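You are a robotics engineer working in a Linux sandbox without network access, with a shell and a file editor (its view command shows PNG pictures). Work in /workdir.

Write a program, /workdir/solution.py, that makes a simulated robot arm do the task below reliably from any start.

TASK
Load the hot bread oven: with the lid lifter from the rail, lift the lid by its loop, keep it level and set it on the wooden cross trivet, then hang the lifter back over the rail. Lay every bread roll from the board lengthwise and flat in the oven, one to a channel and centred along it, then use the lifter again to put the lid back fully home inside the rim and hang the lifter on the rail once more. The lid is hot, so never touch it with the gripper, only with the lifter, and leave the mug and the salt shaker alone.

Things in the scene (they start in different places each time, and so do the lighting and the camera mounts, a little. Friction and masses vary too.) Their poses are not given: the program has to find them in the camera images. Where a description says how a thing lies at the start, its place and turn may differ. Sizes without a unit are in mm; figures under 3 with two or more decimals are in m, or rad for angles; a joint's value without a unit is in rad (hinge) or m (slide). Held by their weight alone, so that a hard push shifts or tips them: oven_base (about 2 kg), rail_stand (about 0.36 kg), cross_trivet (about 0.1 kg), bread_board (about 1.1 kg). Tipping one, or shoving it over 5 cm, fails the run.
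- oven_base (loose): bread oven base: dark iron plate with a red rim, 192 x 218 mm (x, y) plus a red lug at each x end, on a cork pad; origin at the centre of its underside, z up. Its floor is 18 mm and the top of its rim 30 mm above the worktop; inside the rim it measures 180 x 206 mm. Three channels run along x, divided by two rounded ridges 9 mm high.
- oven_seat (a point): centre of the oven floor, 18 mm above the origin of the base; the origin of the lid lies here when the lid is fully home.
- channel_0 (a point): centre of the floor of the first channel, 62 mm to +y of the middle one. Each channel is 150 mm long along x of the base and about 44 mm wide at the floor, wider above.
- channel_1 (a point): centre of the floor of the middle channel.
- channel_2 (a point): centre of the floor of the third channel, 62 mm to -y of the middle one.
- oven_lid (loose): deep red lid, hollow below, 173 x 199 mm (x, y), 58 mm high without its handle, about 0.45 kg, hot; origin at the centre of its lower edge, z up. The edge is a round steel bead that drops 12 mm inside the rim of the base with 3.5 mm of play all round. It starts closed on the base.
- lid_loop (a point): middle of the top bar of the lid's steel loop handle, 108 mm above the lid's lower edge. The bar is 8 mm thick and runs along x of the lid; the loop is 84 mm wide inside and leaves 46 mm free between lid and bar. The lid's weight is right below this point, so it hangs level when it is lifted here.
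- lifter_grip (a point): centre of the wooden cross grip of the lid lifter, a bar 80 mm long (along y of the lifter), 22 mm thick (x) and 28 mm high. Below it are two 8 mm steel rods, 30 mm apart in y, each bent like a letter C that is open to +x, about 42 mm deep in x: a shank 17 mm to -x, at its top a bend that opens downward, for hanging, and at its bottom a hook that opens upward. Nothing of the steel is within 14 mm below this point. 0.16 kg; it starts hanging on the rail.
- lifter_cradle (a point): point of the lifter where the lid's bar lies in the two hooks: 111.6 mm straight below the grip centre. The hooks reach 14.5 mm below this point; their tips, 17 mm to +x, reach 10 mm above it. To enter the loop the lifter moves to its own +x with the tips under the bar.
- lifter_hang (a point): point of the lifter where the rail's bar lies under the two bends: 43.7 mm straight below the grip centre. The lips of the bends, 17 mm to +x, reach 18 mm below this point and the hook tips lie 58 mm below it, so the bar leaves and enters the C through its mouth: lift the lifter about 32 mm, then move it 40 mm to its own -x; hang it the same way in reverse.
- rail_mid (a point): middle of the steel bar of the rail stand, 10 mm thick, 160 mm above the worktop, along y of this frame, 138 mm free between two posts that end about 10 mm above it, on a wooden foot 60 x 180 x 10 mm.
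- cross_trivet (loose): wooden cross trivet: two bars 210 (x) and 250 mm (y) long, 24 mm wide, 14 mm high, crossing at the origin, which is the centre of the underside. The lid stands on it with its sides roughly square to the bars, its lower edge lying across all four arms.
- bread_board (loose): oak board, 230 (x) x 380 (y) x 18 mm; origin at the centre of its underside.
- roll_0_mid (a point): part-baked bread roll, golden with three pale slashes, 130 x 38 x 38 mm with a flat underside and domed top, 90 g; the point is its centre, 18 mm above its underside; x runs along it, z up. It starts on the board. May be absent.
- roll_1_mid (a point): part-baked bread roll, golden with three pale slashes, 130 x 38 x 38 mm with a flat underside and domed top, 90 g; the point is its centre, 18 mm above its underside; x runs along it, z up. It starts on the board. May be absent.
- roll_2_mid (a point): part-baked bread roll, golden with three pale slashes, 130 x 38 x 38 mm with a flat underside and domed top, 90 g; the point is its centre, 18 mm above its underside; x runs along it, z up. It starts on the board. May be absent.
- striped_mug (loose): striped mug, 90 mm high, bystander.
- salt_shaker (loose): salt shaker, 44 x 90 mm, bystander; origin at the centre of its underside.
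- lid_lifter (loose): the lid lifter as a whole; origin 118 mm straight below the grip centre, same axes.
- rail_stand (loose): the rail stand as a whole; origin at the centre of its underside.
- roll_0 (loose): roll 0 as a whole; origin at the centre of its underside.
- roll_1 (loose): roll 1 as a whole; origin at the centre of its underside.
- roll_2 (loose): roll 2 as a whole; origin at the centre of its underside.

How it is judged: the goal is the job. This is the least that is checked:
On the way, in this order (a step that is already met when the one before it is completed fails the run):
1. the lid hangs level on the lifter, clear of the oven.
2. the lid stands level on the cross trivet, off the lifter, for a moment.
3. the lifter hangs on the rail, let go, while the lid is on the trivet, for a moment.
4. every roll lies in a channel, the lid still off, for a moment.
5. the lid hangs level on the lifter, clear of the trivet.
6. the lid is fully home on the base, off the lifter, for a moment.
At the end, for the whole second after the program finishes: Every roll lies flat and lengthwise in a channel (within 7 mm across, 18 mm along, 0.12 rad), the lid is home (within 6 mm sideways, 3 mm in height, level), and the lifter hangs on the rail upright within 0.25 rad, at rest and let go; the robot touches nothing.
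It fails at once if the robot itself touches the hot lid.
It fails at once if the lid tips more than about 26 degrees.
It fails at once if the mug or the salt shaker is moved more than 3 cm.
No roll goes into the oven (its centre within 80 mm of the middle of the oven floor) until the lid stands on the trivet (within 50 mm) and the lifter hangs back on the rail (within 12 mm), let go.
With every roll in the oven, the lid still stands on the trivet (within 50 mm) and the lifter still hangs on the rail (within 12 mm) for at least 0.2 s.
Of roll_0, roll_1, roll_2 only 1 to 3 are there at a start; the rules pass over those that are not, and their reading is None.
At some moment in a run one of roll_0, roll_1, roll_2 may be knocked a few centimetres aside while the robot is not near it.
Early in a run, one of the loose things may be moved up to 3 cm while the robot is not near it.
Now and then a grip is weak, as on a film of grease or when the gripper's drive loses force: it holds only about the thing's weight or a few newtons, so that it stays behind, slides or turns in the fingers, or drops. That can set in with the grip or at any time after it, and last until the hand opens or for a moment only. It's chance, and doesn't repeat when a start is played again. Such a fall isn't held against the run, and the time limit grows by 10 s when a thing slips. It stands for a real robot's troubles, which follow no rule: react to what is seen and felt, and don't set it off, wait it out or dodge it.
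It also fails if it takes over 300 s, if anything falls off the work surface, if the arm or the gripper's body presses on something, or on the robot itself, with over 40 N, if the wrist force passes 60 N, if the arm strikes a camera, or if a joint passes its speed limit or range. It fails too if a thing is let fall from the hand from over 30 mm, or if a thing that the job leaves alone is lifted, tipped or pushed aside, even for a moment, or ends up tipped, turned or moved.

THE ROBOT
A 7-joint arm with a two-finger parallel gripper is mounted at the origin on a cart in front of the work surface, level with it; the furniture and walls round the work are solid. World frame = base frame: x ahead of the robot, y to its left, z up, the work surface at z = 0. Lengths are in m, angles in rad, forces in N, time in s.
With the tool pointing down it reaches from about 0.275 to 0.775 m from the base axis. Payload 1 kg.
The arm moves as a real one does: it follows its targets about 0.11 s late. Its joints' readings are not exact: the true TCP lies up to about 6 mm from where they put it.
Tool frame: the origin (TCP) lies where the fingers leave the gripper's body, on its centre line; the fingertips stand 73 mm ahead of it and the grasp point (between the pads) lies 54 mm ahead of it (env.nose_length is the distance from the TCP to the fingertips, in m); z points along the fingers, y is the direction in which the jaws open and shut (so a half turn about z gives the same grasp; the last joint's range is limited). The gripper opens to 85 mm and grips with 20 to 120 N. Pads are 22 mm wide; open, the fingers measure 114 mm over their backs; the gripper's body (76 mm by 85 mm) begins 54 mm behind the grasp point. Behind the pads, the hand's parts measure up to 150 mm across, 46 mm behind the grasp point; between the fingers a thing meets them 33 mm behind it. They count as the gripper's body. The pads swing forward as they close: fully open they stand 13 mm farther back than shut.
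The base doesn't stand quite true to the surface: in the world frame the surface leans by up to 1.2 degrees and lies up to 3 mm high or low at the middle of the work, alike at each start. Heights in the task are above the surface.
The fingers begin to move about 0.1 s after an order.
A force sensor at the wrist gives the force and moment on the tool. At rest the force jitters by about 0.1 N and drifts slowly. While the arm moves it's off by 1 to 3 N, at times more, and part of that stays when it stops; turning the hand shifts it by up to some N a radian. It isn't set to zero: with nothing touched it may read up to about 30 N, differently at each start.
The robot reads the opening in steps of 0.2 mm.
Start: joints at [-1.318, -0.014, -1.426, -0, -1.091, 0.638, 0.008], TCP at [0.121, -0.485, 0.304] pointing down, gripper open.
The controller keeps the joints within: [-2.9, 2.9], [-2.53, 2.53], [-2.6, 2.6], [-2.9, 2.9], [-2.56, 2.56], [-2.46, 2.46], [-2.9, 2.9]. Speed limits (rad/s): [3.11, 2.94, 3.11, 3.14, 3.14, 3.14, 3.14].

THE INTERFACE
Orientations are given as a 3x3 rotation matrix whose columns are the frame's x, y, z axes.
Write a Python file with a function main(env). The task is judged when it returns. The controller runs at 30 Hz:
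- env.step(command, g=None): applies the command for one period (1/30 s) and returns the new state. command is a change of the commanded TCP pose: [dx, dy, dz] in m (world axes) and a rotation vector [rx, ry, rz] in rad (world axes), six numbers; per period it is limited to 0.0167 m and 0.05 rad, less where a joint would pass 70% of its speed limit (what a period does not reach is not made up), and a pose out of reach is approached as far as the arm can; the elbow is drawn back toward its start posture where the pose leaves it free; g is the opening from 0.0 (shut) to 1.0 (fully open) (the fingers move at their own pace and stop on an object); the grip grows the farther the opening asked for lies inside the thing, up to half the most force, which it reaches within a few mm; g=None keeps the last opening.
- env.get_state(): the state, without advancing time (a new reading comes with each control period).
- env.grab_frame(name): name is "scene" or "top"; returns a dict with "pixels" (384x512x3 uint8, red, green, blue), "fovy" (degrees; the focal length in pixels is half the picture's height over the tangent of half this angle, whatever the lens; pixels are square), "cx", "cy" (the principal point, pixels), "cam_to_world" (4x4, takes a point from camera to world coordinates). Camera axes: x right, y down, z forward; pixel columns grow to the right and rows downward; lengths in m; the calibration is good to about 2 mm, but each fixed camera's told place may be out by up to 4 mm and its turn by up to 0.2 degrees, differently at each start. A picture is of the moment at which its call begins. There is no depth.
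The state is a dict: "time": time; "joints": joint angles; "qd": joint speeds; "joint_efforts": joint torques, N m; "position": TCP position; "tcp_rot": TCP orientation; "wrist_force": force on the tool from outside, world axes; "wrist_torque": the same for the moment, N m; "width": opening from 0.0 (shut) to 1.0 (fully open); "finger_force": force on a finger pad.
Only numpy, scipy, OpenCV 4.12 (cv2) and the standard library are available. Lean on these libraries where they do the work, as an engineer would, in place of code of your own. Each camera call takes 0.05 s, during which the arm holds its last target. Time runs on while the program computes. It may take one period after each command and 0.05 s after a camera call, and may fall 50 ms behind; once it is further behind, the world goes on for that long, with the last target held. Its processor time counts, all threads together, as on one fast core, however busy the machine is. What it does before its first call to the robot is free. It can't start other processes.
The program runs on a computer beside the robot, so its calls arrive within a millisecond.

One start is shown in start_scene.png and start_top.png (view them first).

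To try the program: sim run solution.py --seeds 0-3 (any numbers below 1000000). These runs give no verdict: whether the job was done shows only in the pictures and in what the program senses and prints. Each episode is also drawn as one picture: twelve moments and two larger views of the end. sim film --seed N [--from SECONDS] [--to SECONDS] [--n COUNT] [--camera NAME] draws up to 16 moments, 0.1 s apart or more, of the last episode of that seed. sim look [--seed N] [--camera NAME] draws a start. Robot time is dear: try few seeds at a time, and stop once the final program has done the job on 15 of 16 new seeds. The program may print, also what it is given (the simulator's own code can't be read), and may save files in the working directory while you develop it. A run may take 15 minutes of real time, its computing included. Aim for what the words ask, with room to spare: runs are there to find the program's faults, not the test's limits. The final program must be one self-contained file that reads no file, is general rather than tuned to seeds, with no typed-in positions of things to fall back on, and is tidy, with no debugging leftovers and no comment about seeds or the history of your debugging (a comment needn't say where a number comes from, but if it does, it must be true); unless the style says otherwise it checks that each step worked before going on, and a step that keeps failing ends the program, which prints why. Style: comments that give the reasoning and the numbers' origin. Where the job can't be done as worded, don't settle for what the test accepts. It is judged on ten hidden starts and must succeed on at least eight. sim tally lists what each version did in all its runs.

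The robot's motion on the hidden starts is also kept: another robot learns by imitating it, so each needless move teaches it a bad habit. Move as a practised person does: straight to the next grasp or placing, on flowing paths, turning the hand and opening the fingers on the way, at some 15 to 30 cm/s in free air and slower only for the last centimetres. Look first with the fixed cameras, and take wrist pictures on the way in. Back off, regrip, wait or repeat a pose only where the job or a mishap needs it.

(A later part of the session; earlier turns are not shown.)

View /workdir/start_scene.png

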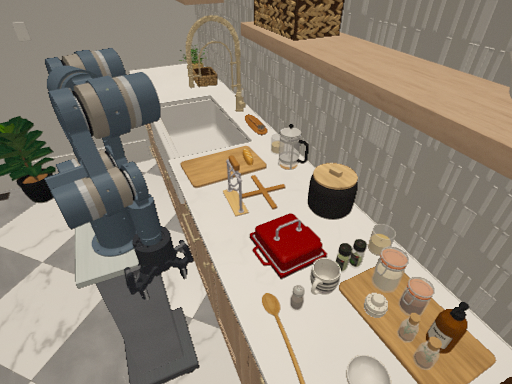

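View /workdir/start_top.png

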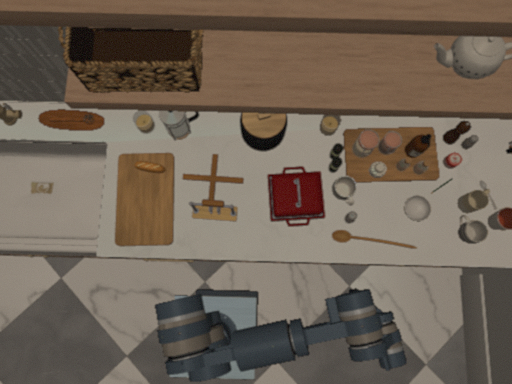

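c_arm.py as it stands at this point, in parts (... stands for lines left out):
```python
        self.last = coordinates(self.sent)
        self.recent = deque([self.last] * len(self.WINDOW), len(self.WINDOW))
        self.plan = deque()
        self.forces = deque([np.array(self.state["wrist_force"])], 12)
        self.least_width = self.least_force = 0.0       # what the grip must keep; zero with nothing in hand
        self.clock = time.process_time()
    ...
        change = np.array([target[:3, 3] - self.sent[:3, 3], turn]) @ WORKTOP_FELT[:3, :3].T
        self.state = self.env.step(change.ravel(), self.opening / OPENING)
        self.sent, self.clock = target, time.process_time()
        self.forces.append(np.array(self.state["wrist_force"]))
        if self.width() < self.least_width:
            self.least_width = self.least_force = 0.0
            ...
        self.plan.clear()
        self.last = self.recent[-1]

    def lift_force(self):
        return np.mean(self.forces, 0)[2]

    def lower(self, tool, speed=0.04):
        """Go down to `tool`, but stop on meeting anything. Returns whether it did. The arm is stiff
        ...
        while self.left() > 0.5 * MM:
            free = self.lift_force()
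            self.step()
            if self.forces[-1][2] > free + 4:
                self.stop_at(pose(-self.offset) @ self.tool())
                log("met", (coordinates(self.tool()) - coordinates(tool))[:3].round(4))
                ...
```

```bash
cd /workdir; export OMP_NUM_THREADS=1; cat > t5.py <<'E'
from off import *
for s,wins in ((1,(6.8,8,10.7,11.7,14.3,14.9,21.5,22.1)),(3,(7.2,8.3,10.7,11.7,14.3,14.9,21.3,21.9)),(4,(7.5,8.6,11.3,12.3,15,15.6,21.9,22.5)),(12,(7,8.1,10.2,11.2,13.8,14.4))):
    d=pickle.load(open(f'data/r{s}.pkl','rb'))
    for a,b in zip(wins[::2],wins[1::2]):
        L=[l for l in d['log'] if a<=l['time']<=b]; A=FakeArm(); out=[]
        F0=np.mean([l['wrist_force'] for l in L[:3]],0)
        for l in L:
            A.state=l; z=apply(A.tool(),(0,0,.05))[2]*1000; out.append((z,*(l['wrist_force']-F0)))
        out=np.array(out)
        k=np.argmax(np.abs(out[:,3])>1.5)
        print(s,a,' '.join('%.1f:(%.0f,%.0f,%.1f)'%tuple(o) for o in out[max(k-2,0):k+7]), '| zmin %.1f'%out[:,0].min())
E
python3 t5.py; python3 plot.py 4:2:24
```

View /workdir/pics/z.png

```text
1 6.8 227.3:(1,-1,1.1) 229.8:(-0,-0,1.4) 232.1:(-0,-0,1.6) 234.1:(-0,-0,0.7) 236.0:(-0,-1,0.7) 237.9:(0,-1,-0.1) 239.8:(0,-1,0.2) 241.7:(1,-2,-4.3) 243.5:(-0,-0,-3.0) | zmin 213.8
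1 10.7 238.9:(-0,0,-0.1) 237.3:(-0,1,0.0) 235.7:(0,0,4.7) 234.1:(0,-0,3.7) 232.2:(-0,-0,4.2) 229.7:(1,-0,4.3) 226.7:(-0,-0,4.2) 223.3:(0,-1,4.3) 219.8:(-0,-0,3.7) | zmin 209.7
1 14.3 206.8:(1,0,1.5) 206.7:(0,0,1.3) 206.7:(0,0,1.5) 206.7:(0,0,1.5) 206.7:(0,0,1.4) | zmin 206.7
1 21.5 78.1:(0,0,-0.3) 74.7:(-0,0,0.3) 71.1:(0,-0,-0.1) 67.5:(-0,-0,-0.4) 64.0:(1,-0,-0.5) 60.8:(1,0,-0.2) 57.9:(0,-0,-0.3) | zmin 51.2
3 7.2 235.9:(-0,0,0.6) 237.9:(0,1,-0.9) 239.7:(1,2,-4.9) 241.5:(-0,-0,-4.6) 243.3:(0,0,-4.9) 245.2:(0,0,-5.1) 247.2:(-1,-0,-4.8) 249.3:(-0,0,-4.9) 251.5:(-1,0,-4.6) | zmin 213.8
3 10.7 238.5:(-0,-0,-0.2) 236.4:(-0,0,0.3) 233.9:(-0,0,4.9) 231.3:(-0,0,4.6) 228.5:(0,0,5.8) 225.3:(-1,0,5.2) 222.0:(-0,0,5.0) 218.6:(-1,0,5.1) 215.5:(-1,0,4.9) | zmin 208.9
3 14.3 238.8:(-0,0,0.1) 236.0:(-0,0,0.2) 232.8:(0,-0,-0.3) 229.6:(-1,-0,-0.8) 226.4:(-0,0,-0.6) 223.2:(-0,0,-0.3) 220.1:(-0,0,-0.8) | zmin 206.5
3 21.3 51.2:(0,-0,0.4) 51.2:(0,-0,0.5) 51.3:(0,-0,1.6) 51.2:(0,-0,1.2) 51.3:(0,-0,1.5) 51.2:(0,-0,1.1) 51.2:(0,-0,1.1) | zmin 51.2
4 7.5 231.9:(1,-0,0.1) 233.9:(0,-0,-0.2) 235.9:(1,1,-2.0) 237.8:(1,2,-2.5) 239.7:(0,2,-2.5) 241.7:(1,1,-4.2) 243.6:(-0,0,-3.8) 245.5:(0,-0,-3.7) 247.6:(-0,-1,-4.2) | zmin 213.9
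4 11.3 237.3:(-0,-1,0.1) 235.6:(0,-0,0.4) 233.9:(-0,-1,3.8) 231.9:(1,-1,4.2) 229.7:(1,-1,4.2) 226.8:(0,0,3.8) 223.5:(0,-0,4.0) 220.1:(0,0,3.5) 216.8:(0,0,3.7) | zmin 209.1
4 15 206.6:(-0,0,-0.0) 206.4:(-0,0,0.1) 206.4:(0,0,1.6) 206.4:(0,-0,1.4) 206.4:(0,-0,1.8) 206.4:(-0,0,1.8) | zmin 206.4
4 21.9 75.7:(0,0,-0.4) 71.8:(-0,0,0.4) 67.8:(0,-0,0.0) 64.2:(0,0,-0.5) 60.8:(1,1,-1.0) 58.0:(0,0,-0.7) 55.7:(0,-0,-0.7) | zmin 51.3
12 7 234.4:(-0,-0,0.6) 236.3:(-0,0,1.0) 238.1:(-0,-3,-2.7) 239.8:(1,1,-4.4) 241.5:(0,0,-4.0) 243.2:(-0,0,-4.6) 245.1:(0,-0,-4.5) 247.2:(0,0,-3.7) 249.4:(-0,-0,-3.8) | zmin 213.9
12 10.2 265.3:(0,0,0.8) 264.4:(-0,-0,1.2) 262.9:(0,-0,1.6) 260.8:(1,0,0.8) 258.4:(1,0,0.8) 255.7:(0,0,0.3) 252.9:(-0,0,0.4) 250.3:(0,0,-0.0) 247.9:(-1,0,0.0) | zmin 209.1
12 13.8 229.3:(-0,-0,-0.3) 226.0:(0,0,-0.2) 222.9:(0,0,0.5) 219.8:(0,0,-0.2) 216.8:(0,1,-0.2) 214.2:(1,0,-1.0) 212.0:(0,1,-1.0) | zmin 206.4
```

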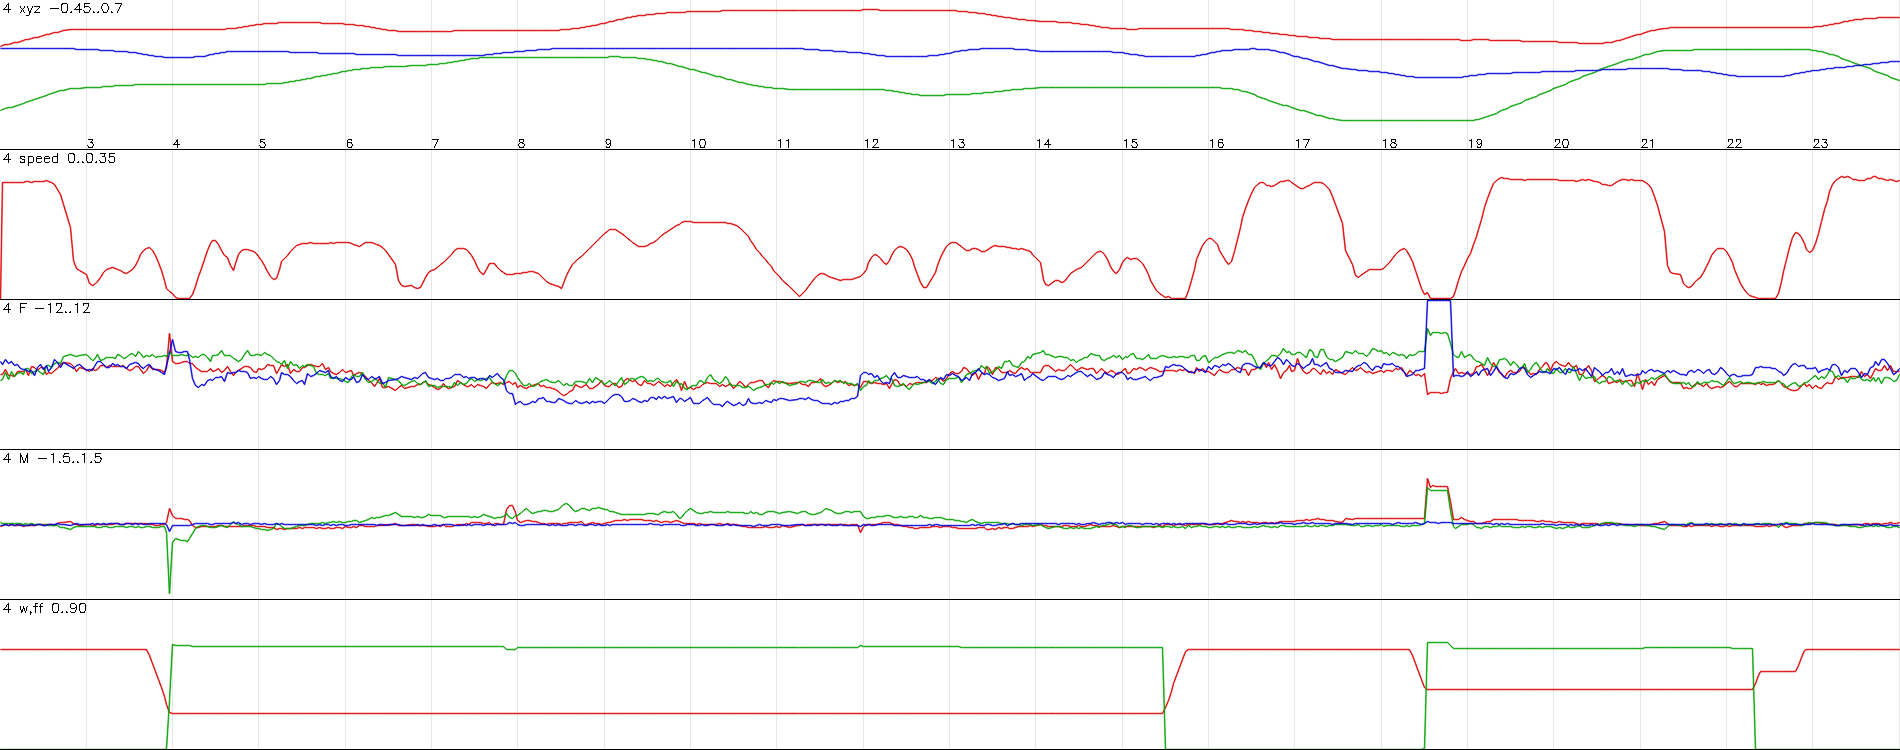

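```bash
cd /workdir; export OMP_NUM_THREADS=1; python3 - <<'E'
s=open('a_geom.py').read()
s=s.replace('''def lifter_shape():
    s = Shape().solid("grip", rect(20, 78, -12, 4), rect(20, 78, 12, 4))
    for y in (-15, 15):''','''def lifter_shape(rods=(-15, 15)):
    s = Shape().solid("grip", rect(20, 78, -12, 4), rect(20, 78, 12, 4))
    for y in rods:''')
s=s.replace('''"trivet": trivet_shape(), "board": board_shape(), **dict.fromkeys(("roll0", "roll1", "roll2"), roll_shape())}''','''"grip": lifter_shape(rods=()), "trivet": trivet_shape(), "board": board_shape(),
          **dict.fromkeys(ROLLS, roll_shape())}''')
s=s.replace('SHAPES = {','ROLLS = ("roll0", "roll1", "roll2")\nSHAPES = {')
s=s.replace("LID_HEIGHT, LOOP_Z = 0.058, 0.108\nCHANNEL_PITCH = 0.062","LID_HEIGHT, LOOP_Z = 0.058, 0.108\nROLL_HEIGHT, CHANNEL_PITCH = 0.038, 0.062")
s=s.replace('''def tilt_of(T):
    return np.arccos(min(T[2, 2], 1.0))
''','''def tilt_of(T):
    return np.arccos(np.clip(T[2, 2], -1, 1))


def pitched(angle):
    return pose(rotvec=(0, angle, 0))


def above(T, height):
    return pose(height * UP) @ T


def flat(T, z):
    """The level pose at height z with T's place and heading."""
    return pose((*T[:2, 3], z), yaw_of(T))


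def lattice(step, *reaches):
    """Offsets on a grid that reaches so far each way along each axis; zero is the middle one."""
    axes = [np.arange(-round(r / step), round(r / step) + 1) * step for r in reaches]
    return np.stack(np.meshgrid(*axes, indexing="ij"), -1).reshape(-1, len(axes))
''')
open('a_geom.py','w').write(s)

s=open('b_eyes.py').read()
s=s.replace("return change(scenes[0][0], x), 1 - with_it / without","return change(scenes[0][0], x), 1 - with_it / without if terms else np.nan")
i=s.index('    def search(self'); j=s.index('    def follow_lifter_on_rail')
s=s[:i]+'''    def costs(self, names, offsets):
        """How much worse (or, below zero, better) the pictures are explained with the things at each offset."""
        costs = np.zeros(len(offsets))
        for view in self.views.values():
            self.arm.keep_moving()
            own, others = self.split(view, names)
            centre = apply(own[0][1], own[0][0].points.mean(0))
            shifts = view.cam.project(centre + offsets)[0] - view.cam.project(centre)[0]
            costs += Patch(view, own, others, int(np.abs(shifts).max())).shift_costs(own, shifts)
        return costs

    def search(self, names, offsets):
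        """Jump to the best offset if it is clearly better than staying, since a fit only pulls in
        from a pixel or two. Returns whether it jumped."""
        costs = self.costs(names, offsets)
        best, stay = costs.argmin(), costs[len(costs) // 2]
        if costs[best] > min(1.15 * stay, 0) - 1:
            return False
        log("jump", names, offsets[best].round(3), round(costs[best], 1), round(stay, 1))
        self.move(names, pose(offsets[best]), self.views["scene"])
        return True

    def follow(self, *names):
        """Find standing things again: they may have been pushed a few cm. One camera alone places
        them less well than two did, so it only overrules them if they have moved."""
        before = {name: self.at[name] for name in names}
        jumped = self.search(names, lattice(0.004, 0.048, 0.048, 0))
        score = self.refine(names, ON_WORKTOP, blurs=(2.0, 1.2, 0.5) if jumped else (0.7,))
        change = inv(before[names[0]]) @ self.at[names[0]]
        log("follow", names, list(self.views), round(score, 2), int(self.evidence), brief(change))
        moved = norm(change[:3, 3]) > 0.005 or abs(yaw_of(change)) > 0.05
        if not (score > SEEN and (moved or len(self.views) > 1)):
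            self.at.update(before)
        return score

    def hunt(self, name, guesses, offsets, spread, tries=3):
        """Find a thing that has fallen: slide each guessed pose over the offsets, fit the most
        promising ones, and keep the best. Returns its score."""
        found = []
        for guess in guesses:
            self.at[name] = guess
            costs = self.costs([name], offsets)
            found.append((costs.min(), pose(offsets[costs.argmin()]) @ guess))
        fitted = []
        for _, self.at[name] in sorted(found, key=lambda f: f[0])[:tries]:
            score = self.refine([name], spread, blurs=(1.5, 0.9, 0.5))
            fitted.append((self.costs([name], np.zeros((1, 3)))[0], score, self.at[name]))
            log("hunt", name, round(fitted[-1][0], 1), round(score, 2), brief(self.at[name]))
        _, score, self.at[name] = min(fitted, key=lambda f: f[0])
        return score

'''+s[j:]
s=s.replace('''np.outer(np.arange(-12, 13) * 0.004, self.at["rail"][:3, 1])''','''lattice(0.004, 0.048) * self.at["rail"][:3, 1]''')
s=s.replace("ON_RAIL = (0, 0.02, 0, 0, 0.05, 0)\n","ON_RAIL = (0, 0.02, 0, 0, 0.1, 0)\nANY_WAY = (0.01, 0.01, 0.01, 0.2, 0.2, 0.2)\n")
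i=s.index('    def on_board'); j=s.index('class Failure')
s=s[:i]+'''    def find_rolls(self):
        """Rolls are what the bare board does not account for in the top picture."""
        top = self.views["top"]
        own, others = self.split(top, ["board"])
        patch, odd = Patch(top, own, others, 8), np.zeros(top.clear.shape, np.float32)
        difference = norm(patch.image - patch.draw(own), axis=2)
        odd[patch.box] = np.clip(difference / 0.1 - 0.8, 0, 1) * brownness(patch.image)     # the grain is below 0.08
        plan = top.cam.plan(odd, BOARD_Z + 0.027)

        def within(T, half):
            return (np.abs((GRID - T[:2, 3]) @ T[:2, :2]) < half).all(2)

        for name in ROLLS:
            self.arm.keep_moving()
            score, T = best_match(plan, "roll", within(self.at["board"], (0.105, 0.18)))
            self.at[name] = above(T, BOARD_Z)
            if score < 0.3 or not self.refine([name], ON_WORKTOP) > SEEN:
                del self.at[name]
                break
            self.refine([name], ON_WORKTOP, blurs=(0.5,), learn=True)
            plan[within(T, (0.07, 0.022))] = 0


'''+s[j:]
s=s.replace("self.find_rolls(3, self.on_board())","self.find_rolls()")
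open('b_eyes.py','w').write(s)

s=open('c_arm.py').read()
s=s.replace('''    def lift_force(self):
        return np.mean(self.forces, 0)[2]
''','''    def settle(self):
        """Come to rest and take up the arm's own pose, in case a joint's limits cut a command short."""
        self.arrive()
        self.wait(0.3)
        actual = pose(-self.offset) @ self.tool()
        if np.abs(coordinates(actual) - self.last).max() > 0.004:
            log("resync", (coordinates(actual) - self.last).round(4))
            self.sent, self.recent = actual, deque([coordinates(actual)] * len(self.WINDOW), len(self.WINDOW))
            self.last = self.recent[-1]

    def lift_force(self, periods=12):
        return np.mean(list(self.forces)[-periods:])
''').replace('deque([np.array(self.state["wrist_force"])], 12)','deque([self.state["wrist_force"][2]], 12)').replace('self.forces.append(np.array(self.state["wrist_force"]))','self.forces.append(self.state["wrist_force"][2])').replace("self.forces[-1][2] >","self.forces[-1] >")
open('c_arm.py','w').write(s)
E
cat > d_job.py <<'E'


# ---------------------------------------------------------------------------- the job

MARGIN = 0.025          # room kept round obstacles; rounded corners use up about half of it
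FAR, NEAR = 0.055, 0.038    # an approach slows down this far from its goal, and is corrected by this far
# Over the trivet an upright wrist would come within a cm of the wall shelf, so the lifter is
# held with the hand leaning; at the lid that puts the wrist 4 cm nearer the robot.
LEAN = 0.15
LIFT_OFF_RAIL = 0.040   # lips and hook tips pass the rail for lifts of 23 to 53 mm
IN_MOUTH = 0.087        # depth of the lid's bar below the grip for going in and out: 76 to 98 mm is free
BACK_OFF = 0.045        # the C reaches 21 mm ahead, so this leaves 19 mm to a bar
LID_SWING = 0.73        # s, the lid's period on its bar, reckoned for a thin shell
LID_WEIGHT = 2.2        # N, half of it: the wrist's vertical force tells whether the lid is on the hooks
ROLL_PINCH = 0.0305     # steered point above a roll's underside: the fingertips then end 9 mm above it
GRIP_THICKNESS, GRIP_LENGTH, ROLL_WIDTH = 0.022, 0.080, 0.036       # the last as the fingers read it
MOST_MISHAPS = 10

# Half-sizes and tops of boxes that cover each thing, for planning.
BOXES = {"rail": [(0.006, 0.081, 0.17), (0.03, 0.09, 0.01)], "lifter": [(0.011, 0.04, 0.014)],
         "base": [(0.096, 0.109, RIM_Z), (0.121, 0.048, RIM_Z)],
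         "lid": [(0.0865, 0.0995, LID_HEIGHT), (0.05, 0.004, LOOP_Z + 0.004)],
         "trivet": [(0.105, 0.012, TRIVET_Z), (0.012, 0.125, TRIVET_Z)], "board": [(0.115, 0.19, BOARD_Z)],
         **dict.fromkeys(ROLLS, [(0.065, 0.019, ROLL_HEIGHT)])}


def log(*a):
    print("%.2f" % log.arm.state["time"], *a)


def brief(T):
    return np.r_[T[:3, 3] * 1000, Rotation.from_matrix(T[:3, :3]).as_rotvec() * 1000].round(0).astype(int).tolist()


def in_joint_range(tool):
    q = coordinates(tool)
    return abs(q[3] - np.arctan2(q[1], q[0])) < 2.7


class Job:
    def __init__(self, env):
        self.arm = log.arm = Arm(env)
        self.eyes = Eyes(env, self.arm)
        self.at, self.held = self.eyes.at, self.eyes.held
        self.side = 0           # +1 if the oven is to the left of the rail, -1 if to the right
        self.rolls = {}         # name -> where it lay on the board, in the board's frame
        self.step = None
        self.hooked = False     # the C is round the lid's bar
        self.regrip = False     # the lifter is not well held and must go back on the rail first
        self.unloaded = 0.0     # the wrist's vertical force just before the lid came on the hooks
        self.picked = None      # the tool's pose at the last grip
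        self.lost = set()       # things that are not where they should be

    # -- how things stand

    def lid_place(self, stand):
        if stand == "trivet":
            trivet = self.at["trivet"]
            return pose((*trivet[:2, 3], TRIVET_Z), wrap(yaw_of(trivet), np.pi / 2))
        return above(self.at["base"], SEAT_Z)

    def lid_is_on(self, stand):
        """On the trivet the edge crosses all four arms for 18 mm of offset. A lid that rides on the
        rim is 6 mm high at its middle and tilts 0.06 rad, or more."""
        if "lid" in self.held:
            return False
        off = inv(self.lid_place(stand)) @ self.at["lid"]
        sideways, tilt = (0.016, 0.05) if stand == "trivet" else (0.008, 0.04)
        return (np.abs(off[:2, 3]).max() < sideways and abs(off[2, 3]) < 0.005
                and tilt_of(off) < tilt and abs(yaw_of(off)) < 0.2)

    def on_rail(self, along=0.0, tilt=0.0):
        """The lifter's pose as it hangs, open toward the robot."""
        return self.at["rail"] @ pose((0, along, RAIL_Z), np.pi) @ pitched(tilt) @ pose(HANG * UP)

    def lifter_hangs(self):
        off = inv(self.at["rail"]) @ self.at["lifter"]
        x, y, z = apply(off, -HANG * UP) - RAIL_Z * UP
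        return np.hypot(x, z) < 0.01 and abs(y) < 0.06 and tilt_of(off) < 0.5 and off[0, 0] < 0

    def channel_of(self, name):
        """The channel (-1, 0 or 1) in which the roll lies well, or None."""
        if name in self.held:
            return None
        off = inv(self.lid_place("base")) @ self.at[name]
        channel = np.clip(round(off[1, 3] / CHANNEL_PITCH), -1, 1)
        good = (abs(off[0, 3]) < 0.014 and abs(off[1, 3] - channel * CHANNEL_PITCH) < 0.006
                and abs(wrap(yaw_of(off), np.pi)) < 0.1 and abs(off[2, 3]) < 0.006 and tilt_of(off) < 0.1)
        return channel if good else None

    def loose_rolls(self):
        return [name for name in self.rolls if self.channel_of(name) is None]

    def in_oven(self, name):
        return norm(self.at[name][:2, 3] - self.at["base"][:2, 3]) < 0.13

    def next_step(self):
        """What to do follows from how things stand, so the job takes up again wherever a mishap left it."""
        loose = self.loose_rolls()
        stand = "trivet" if loose else "base"
        if "lid" in self.held:
            return self.carry_lid, stand
        if "lifter" in self.held:
            if self.hooked:
                return self.unhook,
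            return (self.hang_lifter,) if self.regrip or self.lid_is_on(stand) else (self.hook_lid, stand)
        for name in set(loose) & set(self.held):
            return self.place_roll, name
        if not self.lifter_hangs():
            return self.rescue_lifter,
        if not self.lid_is_on(stand) or tilt_of(self.at["lifter"]) > 0.18:
            return self.take_lifter,
        # A roll that lies badly in the oven comes first, because it blocks the others.
        return (self.pick_roll, max(loose, key=self.in_oven)) if loose else None

    # -- paths

    def height_near(self, points, radius, names=None):
        """For each point, the top of the highest thing within `radius` of it in plan."""
        tops = np.zeros(len(points))
        for name in names or self.at:
            T = self.at[name]
            local = np.abs((points[:, :2] - T[:2, 3]) @ flat(T, 0)[:2, :2])
            for sx, sy, top in BOXES[name]:
                near = norm(np.maximum(local - (sx, sy), 0), axis=1) <= radius
                slope = local.clip(0, (sx, sy)) @ np.abs(T[2, :2]) if name == "lid" else 0
                tops = np.maximum(tops, near * (T[2, 3] + top + slope))
        return tops

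    def round_rail(self, a, b, half):
        """Corners of the shortest way in plan from a to b for a load of half-sizes `half` (across and
        along the rail). Going round keeps loads low, where a slip does least harm."""
        rail = self.at["rail"]
        (ua, va), (ub, vb) = apply(inv(rail), [a, b])[:, :2]
        across, along = np.add(half, MARGIN) + BOXES["rail"][0][:2]
        if min(va, vb) > along or max(va, vb) < -along or min(ua, ub) > across - MARGIN:
            return np.array([a[:2], b[:2]])
        ways, onward = [], 1 if vb > va else -1
        for side in (1, -1):
            beside_other = any(abs(v) < along - MARGIN and u * side < 0 for u, v in ((ua, va), (ub, vb)))
            near_edge = rail[0, 3] + side * across < 0.35       # a load dropped there might leave the worktop
            if side == 1 or not (beside_other or near_edge):
                first, last = np.clip((-along, along), va * onward + 1e-4, vb * onward - 1e-4)
                v, u = upper_hull([(va * onward, ua * side), (first, across), (last, across), (vb * onward, ub * side)]).T
                ways.append(apply(rail, np.c_[u * side, v * onward, 0 * u])[:, :2])
        return min(ways, key=lambda way: arc_length(way)[-1])

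    def travel(self, goal, radius, depth, drop=0.0, speed=FAST):
        """Queue a flowing move of the tool to `goal`, for a hand and load that reach `radius` round the
        steered point and `depth` below it. The last `drop` comes straight down."""
        a, b = coordinates(self.arm.goal())[:3], coordinates(goal)[:3]
        low = max(a[2], b[2]) - depth < RAIL_Z + 0.02
        corners = self.round_rail(a, b, (radius, radius)) if low else np.array([a[:2], b[:2]])
        at = arc_length(corners)
        s = np.linspace(0, at[-1] + 1e-6, 40)
        way = resample(corners, at, s)
        z = self.height_near(way, radius + 0.008) + MARGIN + depth
        z[0], z[-1] = max(z[0], a[2]), max(z[-1], b[2] + drop)
        self.arm.queue(goal, speed, np.c_[way, np.interp(s, *upper_hull(np.c_[s, z]).T)])

    def hand_fits(self, tool, opening):
        """Whether the hand keeps 6 mm from the hot lid, the rail and the worktop. Beyond the job's things
        stands the kitchen's clutter, mug and shaker included, which is taken to be 0.2 m high."""
        tip = pad_root(opening) + 0.0445
        points = [(x, k * (opening / 2 + y), z) for x in (-0.011, 0.011) for k in (-1, 1)
                  for y, z in ((0, tip), (0.01, tip), (0.015, tip - 0.03), (0.036, tip - 0.045))]
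        points += [(r * np.cos(a), r * np.sin(a), z) for a in np.arange(8) * np.pi / 4
                   for r, z in ((0.045, -0.02), (0.045, -0.06), (0.045, -0.1), (0.04, -0.16), (0.12, -0.21))]
        points = apply(tool, points)
        things = np.vstack([apply(T, SHAPES[name].points) for name, T in self.at.items()])
        outside = (points[:, 0] > things[:, 0].max() + 0.02) | (np.abs(points[:, 1]) > np.abs(things[:, 1]).max() + 0.04)
        floor = np.maximum(self.height_near(points, 0.006, ("lid", "rail")) + 0.006, 0.2 * outside)
        return (points[:, 2] > np.where(floor > 0.006, floor, 0.002)).all()

    def tool_for(self, name, T):
        """The tool pose that puts a held thing at T."""
        return T @ inv(self.held[name])

    def close_in(self, goal):
        """Slow down toward `goal` and take a picture on the way; the slow stretch covers the work on it."""
        self.arm.run()
        self.arm.queue(goal, CREEP)
        self.arm.wait(0.07)
        self.eyes.look("scene")
        self.eyes.locate_hand()

    def go_in(self, goal, direction):
        """Queue the last stretch along `direction`, lining up first if the picture has moved the goal."""
        miss = coordinates(goal) - coordinates(self.arm.goal())
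        if norm(np.cross(miss[:3], direction)) > 0.008 or abs(miss[3]) > 0.15:
            log("line up", miss.round(3))
            self.arm.queue(pose(-NEAR * direction) @ goal, SLOW)
        self.arm.queue(goal, SLOW)

    def review(self, rolls):
        """Check rolls in the latest pictures: one may have been knocked, or not have stayed as it was laid."""
        for name in rolls:
            if self.eyes.follow(name) < SEEN:
                self.lost.add(name)
            if self.in_oven(name): log(name, "in oven", brief(inv(self.lid_place("base")) @ self.at[name]))

    def confirm(self):
        """Break off a step, before it takes hold of anything, if the pictures now call for another."""
        if self.lost:
            raise Mishap(f"{' and '.join(self.lost)} not in the expected place")
        if self.next_step() != self.step:
            raise Mishap("earlier work needs doing again")

    # -- the fingers

    def grip(self, name, in_hand, width, delay):
        """Close on a thing that is `width` thick, timed so that the pads meet it as the hand stops."""
        arm = self.arm
        arm.run()
        arm.wait(delay)
        arm.opening = width - 0.01
        for _ in range(30):
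            arm.step()
            if arm.state["finger_force"] > 35:
                break
        log("grip", name, round(arm.width(), 4), arm.state["finger_force"], brief(inv(arm.goal()) @ arm.tool()))
        if abs(arm.width() - width) > 0.004 or arm.state["finger_force"] < 35:
            self.lost.add(name)
            raise Mishap(f"no firm grip on {name}")
        del self.at[name]
        self.held[name] = pose((0, 0, (inv(arm.tool()) @ arm.goal())[2, 3])) @ in_hand
        self.picked = arm.goal()
        # A sound grip reads about 60 N on a pad, a weak one under 10.
        arm.least_width, arm.least_force = width - 0.006, 25

    def let_go(self, name, opening):
        arm = self.arm
        arm.least_width = arm.least_force = 0.0
        arm.opening = min(opening, OPENING)
        arm.wait(0.1)
        self.at[name] = arm.tool() @ self.held.pop(name)

    def check_in_hand(self, name):
        """Measure how the load has slid or turned between the pads, whose plane faces the scene camera."""
        before, view = self.held[name], self.eyes.views["scene"]
        jumped = self.eyes.search([name], lattice(0.004, 0.032, 0.036) @ view.tool[:3, [0, 2]].T)
        spread = (0.004, 0, 0.004 if jumped else 0.002, 0, 0.2 if jumped else 0.05, 0)
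        score = self.eyes.refine([name], spread, pivot=inv(self.held[name]) @ pose(PINCH * UP), views=[view])
        slip = inv(before) @ self.held[name]
        log(name, "in hand", round(score, 2), int(self.eyes.evidence), brief(slip))
        if not score > SEEN or (norm(slip[:3, 3]) < 0.006 and tilt_of(slip) < 0.08):
            self.held[name] = before      # within the scatter of the measurement

    # -- the lifter

    def take_lifter(self):
        arm, eyes = self.arm, self.eyes
        grasp = pose(yaw=-self.side * np.pi / 2) @ tool_pose((0, 0, 0, 0, -LEAN, 0))

        def goal():
            return self.on_rail((inv(self.at["rail"]) @ self.at["lifter"])[1, 3]) @ grasp

        self.travel(above(goal(), FAR), 0.06, 0.02, drop=0.015)
        if not self.rolls:
            self.survey()
        arm.wait(0.4)
        arm.opening = 0.06
        self.close_in(above(goal(), NEAR))
        eyes.follow("rail", "lifter")
        if eyes.follow_lifter_on_rail() < SEEN:
            self.lost.add("lifter")
            self.confirm()
        self.go_in(goal(), -UP)
        eyes.also("top")
        if self.lid_is_on("trivet"):
            self.review(self.rolls)
            self.confirm()
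        elif self.lid_is_on("base"):
            eyes.follow("base", "lid")
        self.grip("lifter", inv(grasp), GRIP_THICKNESS, 0.0)
        self.regrip = False
        arm.shift(LIFT_OFF_RAIL * UP, SLOW)
        if self.next_step()[0] == self.hang_lifter:     # it only needed straightening
            return self.lower_on_rail()
        arm.shift(BACK_OFF * self.at["rail"][:3, 0], SLOW)

    def hang_lifter(self, tilt=0.0):
        arm, eyes = self.arm, self.eyes

        def goal(back, lift):
            return self.tool_for("lifter", self.on_rail(0, tilt) @ pose((-back, 0, lift)))

        self.travel(goal(FAR, LIFT_OFF_RAIL + 0.004), 0.028, HOOK_BOTTOM - 0.008, speed=CARRY if self.regrip else FAST)
        self.close_in(goal(NEAR, LIFT_OFF_RAIL))
        eyes.follow("rail")
        self.check_in_hand("lifter")
        self.go_in(goal(0, LIFT_OFF_RAIL), self.on_rail(0, tilt)[:3, 0])
        arm.queue(goal(0, 0.007), SLOW)
        if not self.regrip:
            self.measure_lid()
            self.confirm()
            eyes.also("top")
            if self.loose_rolls():
                eyes.follow("board")
                self.review(self.loose_rolls())
        arm.lower(goal(0, 0.001))
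        self.leave_lifter(0)

    def lower_on_rail(self):
        """Hang the lifter straight back while its C is still round the rail."""
        arm = self.arm
        _, along, z = (inv(self.at["rail"]) @ arm.goal() @ self.held["lifter"])[:3, 3]
        goal = self.tool_for("lifter", self.on_rail(along))
        arm.queue(above(goal, max(z - RAIL_Z - HANG, 0)), CREEP)
        arm.lower(goal, 0.03)
        self.leave_lifter(along)

    def leave_lifter(self, along):
        self.let_go("lifter", self.arm.width() + 0.038)
        self.at["lifter"] = self.on_rail(along)
        self.arm.shift(-0.05 * self.arm.goal()[:3, 2], SLOW)

    # -- the lid

    def at_loop(self, lid, back, depth):
        """Tool pose that has the lid's bar `depth` below the grip and `back` ahead of it. The C opens
        toward the oven's side, so the lifter enters on its way from the rail without passing the loop."""
        bar = pose(apply(lid, LOOP_Z * UP), yaw_of(lid) + self.side * np.pi / 2)
        return self.tool_for("lifter", bar @ pose((-back, 0, depth)))

    def measure_lid(self):
        """Fit the standing lid with all six freedoms, which tells whether it has gone right down."""
        before = self.at["lid"]
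        score = self.eyes.refine(["lid"], (0.005, 0.002, 0.002, 0.04, 0.04, 0.05))
        log("lid stands", round(score, 2), brief(inv(before) @ self.at["lid"]))
        if score < 0.6:     # a lid in the right place scores 0.8 or more
            self.lost.add("lid")
        self.level_lid()

    def level_lid(self):
        for stand in ("trivet", "base"):
            if self.lid_is_on(stand):
                self.at["lid"] = flat(self.at["lid"], self.lid_place(stand)[2, 3])

    def carry_height(self):
        """For the lid's edge: clear of the rim, or of the rolls once there are any in the oven."""
        return 0.018 + max([RIM_Z] + [self.at[name][2, 3] + ROLL_HEIGHT for name in self.rolls if self.in_oven(name)])

    def hang_lid_on_hooks(self):
        self.held["lid"] = (self.held["lifter"] @ pose(-CRADLE * UP, -self.side * np.pi / 2) @ pose(-LOOP_Z * UP))

    def hook_lid(self, stand):
        arm, eyes = self.arm, self.eyes
        self.travel(self.at_loop(self.at["lid"], FAR + 0.012, IN_MOUTH + 0.004), 0.028, HOOK_BOTTOM - 0.014)
        self.close_in(self.at_loop(self.at["lid"], NEAR + 0.01, IN_MOUTH))
        if eyes.follow(*(("base", "lid") if self.lid_is_on("base") else ("lid",))) < 0.6:
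            self.lost.add("lid")
            self.confirm()
        self.check_in_hand("lifter")
        lid = self.at["lid"]
        self.go_in(self.at_loop(lid, 0, IN_MOUTH), self.side * flat(lid, 0)[:3, 1])
        self.hooked = True
        arm.queue(self.at_loop(lid, 0, CRADLE - 0.006), SLOW)
        # Slowly up as the hooks take the weight, to 12 mm above what the lid stood in or on.
        lift = 0.012 + (RIM_Z - SEAT_Z if not self.lid_is_on("trivet") else 0)
        arm.queue(self.at_loop(lid, 0, CRADLE + lift), CREEP)
        eyes.also("top")
        eyes.follow("rail")
        eyes.follow(stand)
        arm.run((lift + 0.004) / CREEP)
        self.unloaded = arm.lift_force()
        del self.at["lid"]
        self.hang_lid_on_hooks()

    def lid_hangs(self):
        log("lid weighs", round(self.unloaded - self.arm.lift_force(6), 1))
        return self.unloaded - self.arm.lift_force(6) > LID_WEIGHT

    def carry_lid(self, stand):
        arm, eyes = self.arm, self.eyes
        start, end = arm.goal() @ self.held["lid"], flat(self.lid_place(stand), self.carry_height())
        corners = lattice(1, 1, 1, 0) * (*BOXES["lid"][0][:2], 0)
        half = np.max([np.abs(corners @ (inv(self.at["rail"]) @ T)[:3, :3].T) for T in (start, end)], (0, 1))
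        goal = self.tool_for("lid", end)
        a, b = coordinates(arm.goal())[:3], coordinates(goal)[:3]
        way = self.round_rail(a, b, half[:2] + 0.008)
        # It climbs as it goes, and is at full height before it comes over the oven.
        gap = norm(a[:2] - self.at["base"][:2, 3]) - 0.24
        if gap < 0.03 and b[2] > a[2]:
            arm.shift((b[2] - a[2]) * UP, CREEP)
            a[2] = b[2]
        s = np.union1d(arc_length(way), [max(gap, 0.001)])
        via = np.c_[resample(way, arc_length(way), s), np.interp(s, (0, max(gap, 0.001)), (a[2], b[2]))]
        leaving = len(arm.plan) * PERIOD
        arm.queue(goal, CARRY, via, swing=LID_SWING)
        arm.wait(max(leaving, 0.3) + 0.25)
        if not self.lid_hangs():
            raise Mishap("the lid did not come up")

        over = RIM_Z if stand == "base" else TRIVET_Z
        arm.run(0.15)
        arm.queue(self.tool_for("lid", flat(end, over + 0.026)), SLOW)
        self.close_in(self.tool_for("lid", flat(end, over + 0.007)))
        eyes.also("top")
        hanging = self.held["lid"]
        score = eyes.refine(["lid"], (0.005, 0.002, 0.001, 0.05, 0.03, 0.02), pivot=pose(LOOP_Z * UP), blurs=(0.8,))
        slip = inv(hanging) @ self.held["lid"]
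        bar = apply(slip, LOOP_Z * UP) - LOOP_Z * UP
        log("lid on hooks", round(score, 2), brief(slip), "bar", (bar * 1000).round(1))
        if score < 0.6:
            self.held["lid"] = hanging
            raise Mishap("the lid does not hang as it should")
        # Across the bar the lid may be in mid-swing, so there it is the bar that counts.
        self.held["lid"] = hanging @ pose((slip[0, 3], bar[1], 0), yaw_of(slip))
        place = self.lid_place(stand)
        arm.queue(self.tool_for("lid", flat(place, over + 0.002)), CREEP)
        arm.queue(self.tool_for("lid", above(place, -0.002)), CREEP)
        arm.run(0.1)
        del self.held["lid"]
        self.at["lid"] = place
        self.unhook()

    def unhook(self):
        lid = self.at["lid"]
        self.arm.queue(self.at_loop(lid, 0, IN_MOUTH), SLOW)
        self.arm.queue(self.at_loop(lid, BACK_OFF, IN_MOUTH + 0.002), SLOW)
        self.arm.run(0.1)
        self.hooked = False

    # -- the rolls

    def roll_grasp(self, name, opening):
        """Jaws across the roll's middle, turned the way that is nearer to how the hand holds the lifter.
        A roll that has fallen close to the lid or the rail is taken toward an end, or aslant."""
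        for slant in (0, 0.3, -0.3, 0.6, -0.6):
            for along in (0, 0.02, -0.02, 0.04, -0.04):
                centre = self.at[name] @ pose((along, 0, ROLL_HEIGHT / 2), rotvec=(slant, 0, 0))
                options = [centre @ tool_pose((0, 0, ROLL_PINCH - ROLL_HEIGHT / 2, yaw, 0, 0)) for yaw in (0, np.pi)]
                tool = min(filter(in_joint_range, options), key=lambda T: abs(coordinates(T)[3] - self.side * np.pi / 2))
                if self.hand_fits(tool, opening):
                    return tool
        raise Failure(f"{name} lies where the fingers cannot reach it without touching the lid or the rail")

    def pick_roll(self, name):
        arm, eyes = self.arm, self.eyes
        # Next to another thing the fingers open only 6 mm wider than the roll on each side.
        sides = apply(self.at[name], [(0, -0.04, 0), (0, 0.04, 0)])
        tight = self.height_near(sides, 0.02, set(self.at) - {name}).max() > self.at[name][2, 3] + 0.005
        opening = 0.048 if tight else 0.06

        def goal(back):
            return self.roll_grasp(name, opening) @ pose(-back * UP)

        self.travel(goal(FAR), 0.06, 0.02, drop=0.015)
        arm.wait(0.4)
        arm.opening = opening
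        self.close_in(goal(NEAR))
        if eyes.follow(name) < 0.45:
            self.lost.add(name)
            self.confirm()
        grasp = goal(0)
        self.go_in(grasp, grasp[:3, 2])
        eyes.also("top")
        if eyes.follow_lifter_on_rail() < SEEN:
            self.lost.add("lifter")
        self.review(set(self.rolls) - set(self.loose_rolls()))
        self.confirm()
        self.grip(name, inv(grasp) @ self.at[name], ROLL_WIDTH, 0.13)
        arm.shift(0.012 * UP, SLOW)

    def place_roll(self, name):
        arm, eyes = self.arm, self.eyes
        # The far channel first, so that no roll is carried over another and each has one neighbour at most.
        taken = [round((inv(self.at["base"]) @ self.at[other])[1, 3] / CHANNEL_PITCH)
                 for other in self.rolls if other != name and self.in_oven(other)]
        order = {1: (0,), 2: (1, -1, 0), 3: (1, 0, -1)}[len(self.rolls)]
        channel = next(c * self.side for c in order if c * self.side not in taken)
        # Slanted fingers would not fit between the channels: such a roll goes by way of the board.
        aslant = abs(self.held[name][1, 2]) > 0.15

        def place():
            return (self.at["board"] @ self.rolls[name] if aslant
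                    else self.lid_place("base") @ pose((0, channel * CHANNEL_PITCH, 0)))

        def goal(height):
            options = [self.tool_for(name, above(place(), height) @ pose(yaw=yaw)) for yaw in (0, np.pi)]
            return min(filter(in_joint_range, options), key=lambda T: abs(coordinates(T)[3]))

        self.travel(goal(FAR), 0.065 + abs(self.held[name][0, 3]), ROLL_PINCH, drop=0.015)
        self.close_in(goal(NEAR))
        eyes.follow("base")
        self.check_in_hand(name)
        self.go_in(goal(0.008), -UP)
        eyes.also("top")
        self.review(set(self.loose_rolls()) - {name})
        arm.lower(goal(0.002))
        self.let_go(name, 0.047)        # the fingers' backs then stay 5 mm from the next roll
        self.at[name] = place()
        arm.shift(0.035 * UP, SLOW)

    # -- mishaps

    def recover(self):
        """Stop, make safe what is in the hand, and find out how things stand."""
        arm, eyes = self.arm, self.eyes
        arm.halt()
        watched, arm.least_width, arm.least_force = arm.least_width, 0.0, 0.0
        arm.settle()
        load = next((name for name in self.held if name != "lid"), None)
        log("recover", load, list(self.held), arm.width(), arm.state["finger_force"])
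        if load and arm.state["finger_force"] < 0.5 and arm.width() < arm.opening + 0.003:
            for name in list(self.held):        # it has gone, and the lid with it
                self.at[name] = arm.tool() @ self.held.pop(name)
                self.lost.add(name)
            self.hooked, load = False, None
        firm = arm.state["finger_force"] > 25
        if load:
            arm.least_width, arm.least_force = arm.width() - 0.006, 25 * firm
        if load == "lifter":
            self.recover_lifter(firm)
        elif load and norm(arm.tool()[:2, 3] - self.picked[:2, 3]) < 0.04:
            arm.queue(above(self.picked, arm.goal()[2, 3] - self.picked[2, 3]), CREEP)
            arm.lower(self.picked, 0.03)        # still over the place it came from: take it afresh
            self.let_go(load, 0.048)
            self.at[load] = self.picked @ inv(arm.tool()) @ self.at[load]
        if not self.held:
            arm.opening = max(arm.opening, arm.width() + 0.012)
            arm.wait(0.15)
            arm.shift(-0.03 * arm.goal()[:3, 2], SLOW)

    def recover_lifter(self, firm):
        arm, eyes = self.arm, self.eyes
        if self.lost or (firm and self.step != self.next_step() and not self.hooked):
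            return
        across, along, _ = (inv(self.at["rail"]) @ arm.tool() @ self.held["lifter"])[:3, 3]
        if abs(across) < 0.028 and abs(along) < 0.07:
            return self.lower_on_rail()
        self.regrip = True
        eyes.look("scene")
        self.check_in_hand("lifter")
        if "lid" in self.held:
            self.hang_lid_on_hooks()
            if self.lid_hangs():
                return
            self.at["lid"] = arm.tool() @ self.held.pop("lid")
        if self.hooked:
            eyes.also("top")
            if not eyes.hunt("lid", [self.at["lid"]], lattice(0.003, 0.012, 0.012, 0.036), ANY_WAY) > 0.6:
                raise Failure("the lid is not to be seen on the hooks")
            self.level_lid()

    def find_lost(self):
        """Take the arm out of the cameras' way and look for what has fallen or been knocked."""
        arm, eyes = self.arm, self.eyes
        place = np.mean([self.at[name][:2, 3] for name in self.lost], 0)
        bearing = np.arctan2(place[1], place[0])
        bearing += 1.0 if bearing < 0.2 else -1.0
        q = coordinates(arm.goal())
        depth = HOOK_BOTTOM if "lifter" in self.held else 0.025
        self.travel(tool_pose((0.34 * np.cos(bearing), 0.34 * np.sin(bearing), 0.2 + max(depth, 0.06),
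                               bearing + np.clip(q[3] - np.arctan2(q[1], q[0]), -1.6, 1.6), 0, 0)), 0.06, depth)
        arm.arrive()
        eyes.look("scene", "top")
        guesses = {name: self.at.pop(name) for name in self.lost}
        self.lost = set()
        if "lid" in guesses:
            lid = guesses.pop("lid")
            turns = [flat(lid, 0.02) @ pose(yaw=yaw) for yaw in (0, -0.2, 0.2)]
            if not eyes.hunt("lid", turns, lattice(0.005, 0.08, 0.08, 0.02), ANY_WAY, 2) > 0.6:
                raise Failure("the lid is not to be seen")
        for name in ("rail", "trivet", "base"):
            eyes.follow(*([name, "lifter"] if name == "rail" and "lifter" in self.at and self.lifter_hangs() else [name]))
        if "lid" in self.at:
            self.level_lid()
        for name, guess in guesses.items():
            if not (self.find_lifter(guess) if name == "lifter" else self.find_roll(name, guess)) > SEEN:
                raise Failure(f"{name} is not to be seen")

    def find_roll(self, name, guess):
        turns = [flat(guess, 0.04) @ pose(yaw=yaw) for yaw in np.arange(12) * np.pi / 12]
        score = self.eyes.hunt(name, turns, lattice(0.008, 0.25, 0.25, 0.04), (0.01, 0.01, 0.01, 0, 0.2, 0.2), 2)
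        # Lying flat, its height is that of what it lies on, which is known better than it is seen.
        T = self.at[name]
        levels = np.array([0, BOARD_Z, TRIVET_Z + LID_HEIGHT])
        level = levels[np.abs(levels - T[2, 3]).argmin()]
        if tilt_of(T) < 0.06 and abs(level - T[2, 3]) < 0.005:
            self.at[name] = flat(T, level)
            self.eyes.refine([name], ON_WORKTOP)
        return score

    def find_lifter(self, guess):
        """Its grip, which looks much the same from all round, is found first, then the way the rods point."""
        eyes = self.eyes
        self.at["lifter"] = self.on_rail()
        score = eyes.follow_lifter_on_rail()
        if score > 0.5:
            return score
        del self.at["lifter"]
        turns = [flat(guess, 0.11) @ pose(yaw=yaw) for yaw in np.arange(12) * np.pi / 12]
        eyes.hunt("grip", turns, lattice(0.008, 0.22, 0.22, 0.104), (0.01, 0.01, 0.01, 0.2, 0, 0.2), 2)
        grip = self.at.pop("grip")
        turns = [grip @ pitched(angle) for angle in np.arange(-12, 12) * np.pi / 12]
        return eyes.hunt("lifter", turns, lattice(0.003, 0.006, 0.006, 0.006), ANY_WAY)

    def way_out(self, lifter):
        """The direction in which a fallen lifter comes clear of the lid's bar and the rail's, as near
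        to straight up as they allow."""
        shape = SHAPES["lifter"]
        rods = apply(lifter, np.vstack([np.linspace(*shape.points[span], 8)
                                        for span, radius in zip(shape.spans, shape.radius) if radius]))
        bars = np.vstack([apply(self.at["lid"], np.linspace((-0.046, 0, LOOP_Z), (0.046, 0, LOOP_Z), 24)),
                          apply(self.at["rail"], np.linspace((0, -0.075, RAIL_Z), (0, 0.075, RAIL_Z), 36))])
        level = np.cross(lifter[:3, 1], UP)
        ways = [np.cos(a) * UP + np.sin(a) * level / norm(level) for a in np.linspace(-1.55, 1.55, 21)]

        def merit(way):
            gaps = [norm((rods + d * way)[:, None] - bars, axis=2).min() for d in np.arange(0.006, 0.06, 0.004)]
            return min(*gaps, 0.014) + 0.002 * way[2]

        return max(ways, key=merit)

    def rescue_lifter(self):
        """Lying down, the grip can only be taken by its ends. The hand comes in slanting toward the grip
        and slants the other way at the rail, which stands the lifter up; once it hangs it is taken afresh."""
        arm, eyes = self.arm, self.eyes
        lifter = self.at["lifter"]
        fallen = np.arctan2(-lifter[2, 0], lifter[2, 2])     # below zero on its back, above on its face
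        rests_on = self.height_near(lifter[None, :3, 3], 0.04, set(self.at) - {"lifter", "rail"})[0]
        # The fingertips reach 16 mm below the grip's centre at most, so they stop short of what it lies on.
        short = np.clip(rests_on + 0.021 - lifter[2, 3], 0, 0.009)
        for slant in np.clip(fallen / 2, -0.7, 0.7) * np.array([1, 0.7, 0.4, 0]):
            grasp = pitched(slant - fallen) @ tool_pose((0, 0, short, np.pi, 0, 0))
            if in_joint_range(lifter @ grasp) and self.hand_fits(lifter @ grasp, OPENING) and abs(lifter[2, 1]) < 0.5:
                break
        else:
            raise Failure("the lifter lies where the hand cannot take it")
        log("rescue", fallen, slant, short)
        hover = lifter @ grasp @ pose(-FAR * UP)
        self.travel(above(hover, 0.02), 0.08, 0.03, speed=CARRY)
        arm.opening = OPENING
        arm.settle()
        arm.queue(hover, SLOW)
        arm.queue(lifter @ grasp @ pose(-0.03 * UP), SLOW)
        arm.settle()
        for _ in range(2):      # the jaws are only 5 mm wider than the grip
            eyes.look("scene")
            eyes.locate_hand()
        eyes.refine(["lifter"], (0.002, 0.003, 0.002, 0, 0, 0))
        lifter = self.at["lifter"]
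        arm.queue(lifter @ grasp @ pose(-0.028 * UP), CREEP)
        if arm.lower(lifter @ grasp, 0.02) and norm(arm.tool()[:3, 3] - (lifter @ grasp)[:3, 3]) > 0.005:
            self.lost.add("lifter")
            raise Mishap("a finger met the lifter's grip")
        way = self.way_out(lifter)
        log("way out", way.round(2))
        self.grip("lifter", inv(grasp), GRIP_LENGTH, 0.1)
        self.regrip = True
        arm.shift(0.06 * way, CREEP)

        # It is stood up beside the rail, where the hooks swing clear of everything. The hand slants
        # less away from the robot than toward it, because of the shelf; gravity does the rest.
        rest = fallen - slant
        tilt = rest - np.clip(rest, -0.65, 0.4)
        x, y, _ = (inv(self.at["rail"]) @ lifter)[:3, 3]
        spot = apply(self.at["rail"], (0.02, np.copysign(0.24, y), 0.275))
        lying, standing = arm.goal() @ self.held["lifter"], self.on_rail(0, tilt)
        lying[:3, 3] = standing[:3, 3] = spot
        self.travel(self.tool_for("lifter", lying), 0.13, 0.03 + HOOK_BOTTOM * max(lifter[2, 2], 0), speed=CARRY)
        arm.queue(self.tool_for("lifter", standing), SLOW)
        arm.settle()
        self.hang_lifter(tilt)

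    # -- the whole

    def survey(self):
        self.eyes.survey()
        self.rolls = {name: inv(self.at["board"]) @ self.at[name] for name in ROLLS if name in self.at}
        log("survey", {n: brief(T) for n, T in self.at.items()})
        if not self.rolls:
            raise Failure("there is no roll on the board")

    def final_check(self):
        self.arm.run(0.1)
        self.eyes.look("scene", "top")
        if self.eyes.follow_lifter_on_rail() < SEEN:
            self.lost.add("lifter")
        self.measure_lid()
        self.confirm()
        self.arm.arrive()

    def run(self):
        self.eyes.look("scene", "top")
        self.eyes.spot()
        self.side = 1 if self.at["base"][1, 3] > self.at["rail"][1, 3] else -1
        self.step, mishaps, stopped = (self.take_lifter,), 0, False
        while True:
            try:
                if stopped:
                    stopped = False
                    self.recover()
                if self.lost and not set(self.rolls) & set(self.held):
                    self.find_lost()
                if self.rolls:
                    self.step = self.next_step()
                if not self.step:
                    return self.final_check()
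                log("==", self.step[0].__name__, *self.step[1:])
                self.step[0](*self.step[1:])
            except Mishap as mishap:
                log("MISHAP", mishap)
                mishaps, stopped = mishaps + 1, True
                if mishaps > MOST_MISHAPS:
                    raise Failure(f"too many mishaps, the last: {mishap}") from None


def main(env):
    try:
        Job(env).run()
        print("Done: the rolls are in the oven, the lid is home and the lifter hangs on the rail.")
    except Failure as failure:
        print("Stopped:", failure)
E
cat > flt.sh <<'E'
grep -E "^seed [0-9]+:|peaks|MISHAP|Done|Stopped|Error|Traceback|File|lid on hooks|lid stands|jump|line up|met|hunt|recover|rescue|resync|way out"
E
time ./go.sh 1,3,4,12 > last.log; sh flt.sh < last.log
```

```text
seed 1: ran (41.83 s)
  peaks (forces smoothed over 0.04 s; joint_speed as a share of its limit): {'wrist_N': 12.97, 'joint_speed': 0.61}
    10.90 lid on hooks 0.94 [0, 0, -3, -18, 8, 1] bar [ 0.9  1.5 -3.2]
    13.55 lid stands 0.92 [3, 2, -5, -11, 4, -3]
    25.40 MISHAP the grip went weak
    25.70 recover lifter ['lifter'] 0.021733723653395785 8.452418893575668
    35.67 lid on hooks 0.89 [-3, -1, -2, -5, 0, -4] bar [-2.8 -0.8 -1.8]
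    38.58 lid stands 0.87 [1, 2, -2, 7, -2, 21]
    40.40 lid stands 0.86 [-1, -3, -1, 4, -5, -8]
    Done: the rolls are in the oven, the lid is home and the lifter hangs on the rail.
seed 3: ran (38.07 s)
  peaks (forces smoothed over 0.04 s; joint_speed as a share of its limit): {'wrist_N': 21.6, 'joint_speed': 0.59}
    0.20 jump ['lifter'] [0.001 0.024 0.   ] -91.3 -25.1
    10.90 lid on hooks 0.94 [-2, 2, -1, -3, 10, -5] bar [-1.4  1.9 -1.5]
    13.58 lid stands 0.92 [2, 2, -1, -15, 1, 0]
    20.85 jump ['roll0'] [-0.004  0.    -0.   ] -50.1 -42.1
    31.70 lid on hooks 0.93 [-2, -1, 0, -23, 0, -6] bar [-1.9  1.9  0.1]
    34.65 lid stands 0.9 [0, 0, 0, -10, -2, 7]
    36.63 lid stands 0.88 [0, -1, 1, -8, -1, 1]
    Done: the rolls are in the oven, the lid is home and the lifter hangs on the rail.
seed 4: ran (55.3 s)
  peaks (forces smoothed over 0.04 s; joint_speed as a share of its limit): {'wrist_N': 25.47, 'joint_speed': 0.56}
    0.20 jump ['lifter'] [-0.002  0.02   0.   ] -102.5 -35.6
    6.80 jump ('trivet',) [ 0.016 -0.008  0.   ] -557.4 68.7
    11.47 lid on hooks 0.93 [0, -3, -2, -24, 8, 2] bar [ 0.6 -0.1 -2.5]
    14.25 lid stands 0.93 [1, -2, -1, -9, 8, -2]
    20.00 MISHAP the grip went weak
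    20.60 recover roll0 ['roll0'] 0.036504215456674476 14.112636297941208
    48.80 lid on hooks 0.91 [-1, 0, 0, 2, 3, -1] bar [-0.3 -0.6 -0.3]
    51.92 lid stands 0.83 [0, 1, -2, 0, -3, 11]
    53.90 lid stands 0.86 [0, -1, -1, 3, -1, 1]
    Done: the rolls are in the oven, the lid is home and the lifter hangs on the rail.
seed 12: ran (54.2 s)
  peaks (forces smoothed over 0.04 s; joint_speed as a share of its limit): {'wrist_N': 33.17, 'joint_speed': 0.62}
    0.20 jump ['lifter'] [0.   0.02 0.  ] -50.9 0.6
    10.40 lid on hooks 0.8 [0, 1, -4, 0, -7, -12] bar [-0.8  0.8 -4. ]
    12.98 lid stands 0.76 [0, 0, -2, -19, -5, -5]
    24.63 jump ('roll0',) [ 0.02  -0.004  0.   ] -565.4 -455.7
    24.77 MISHAP earlier work needs doing again
    25.07 recover None [] 0.05992599531615925 0.0
    48.00 lid on hooks 0.9 [-3, -2, 2, -14, -3, -6] bar [-2.9 -0.1  1.7]
    50.75 lid stands 0.89 [0, 1, 0, -8, 2, -17]
    52.83 lid stands 0.87 [0, 0, 1, -5, 3, 2]
    Done: the rolls are in the oven, the lid is home and the lifter hangs on the rail.

real	2m1.353s
user	0m0.073s
sys	0m0.032s
```

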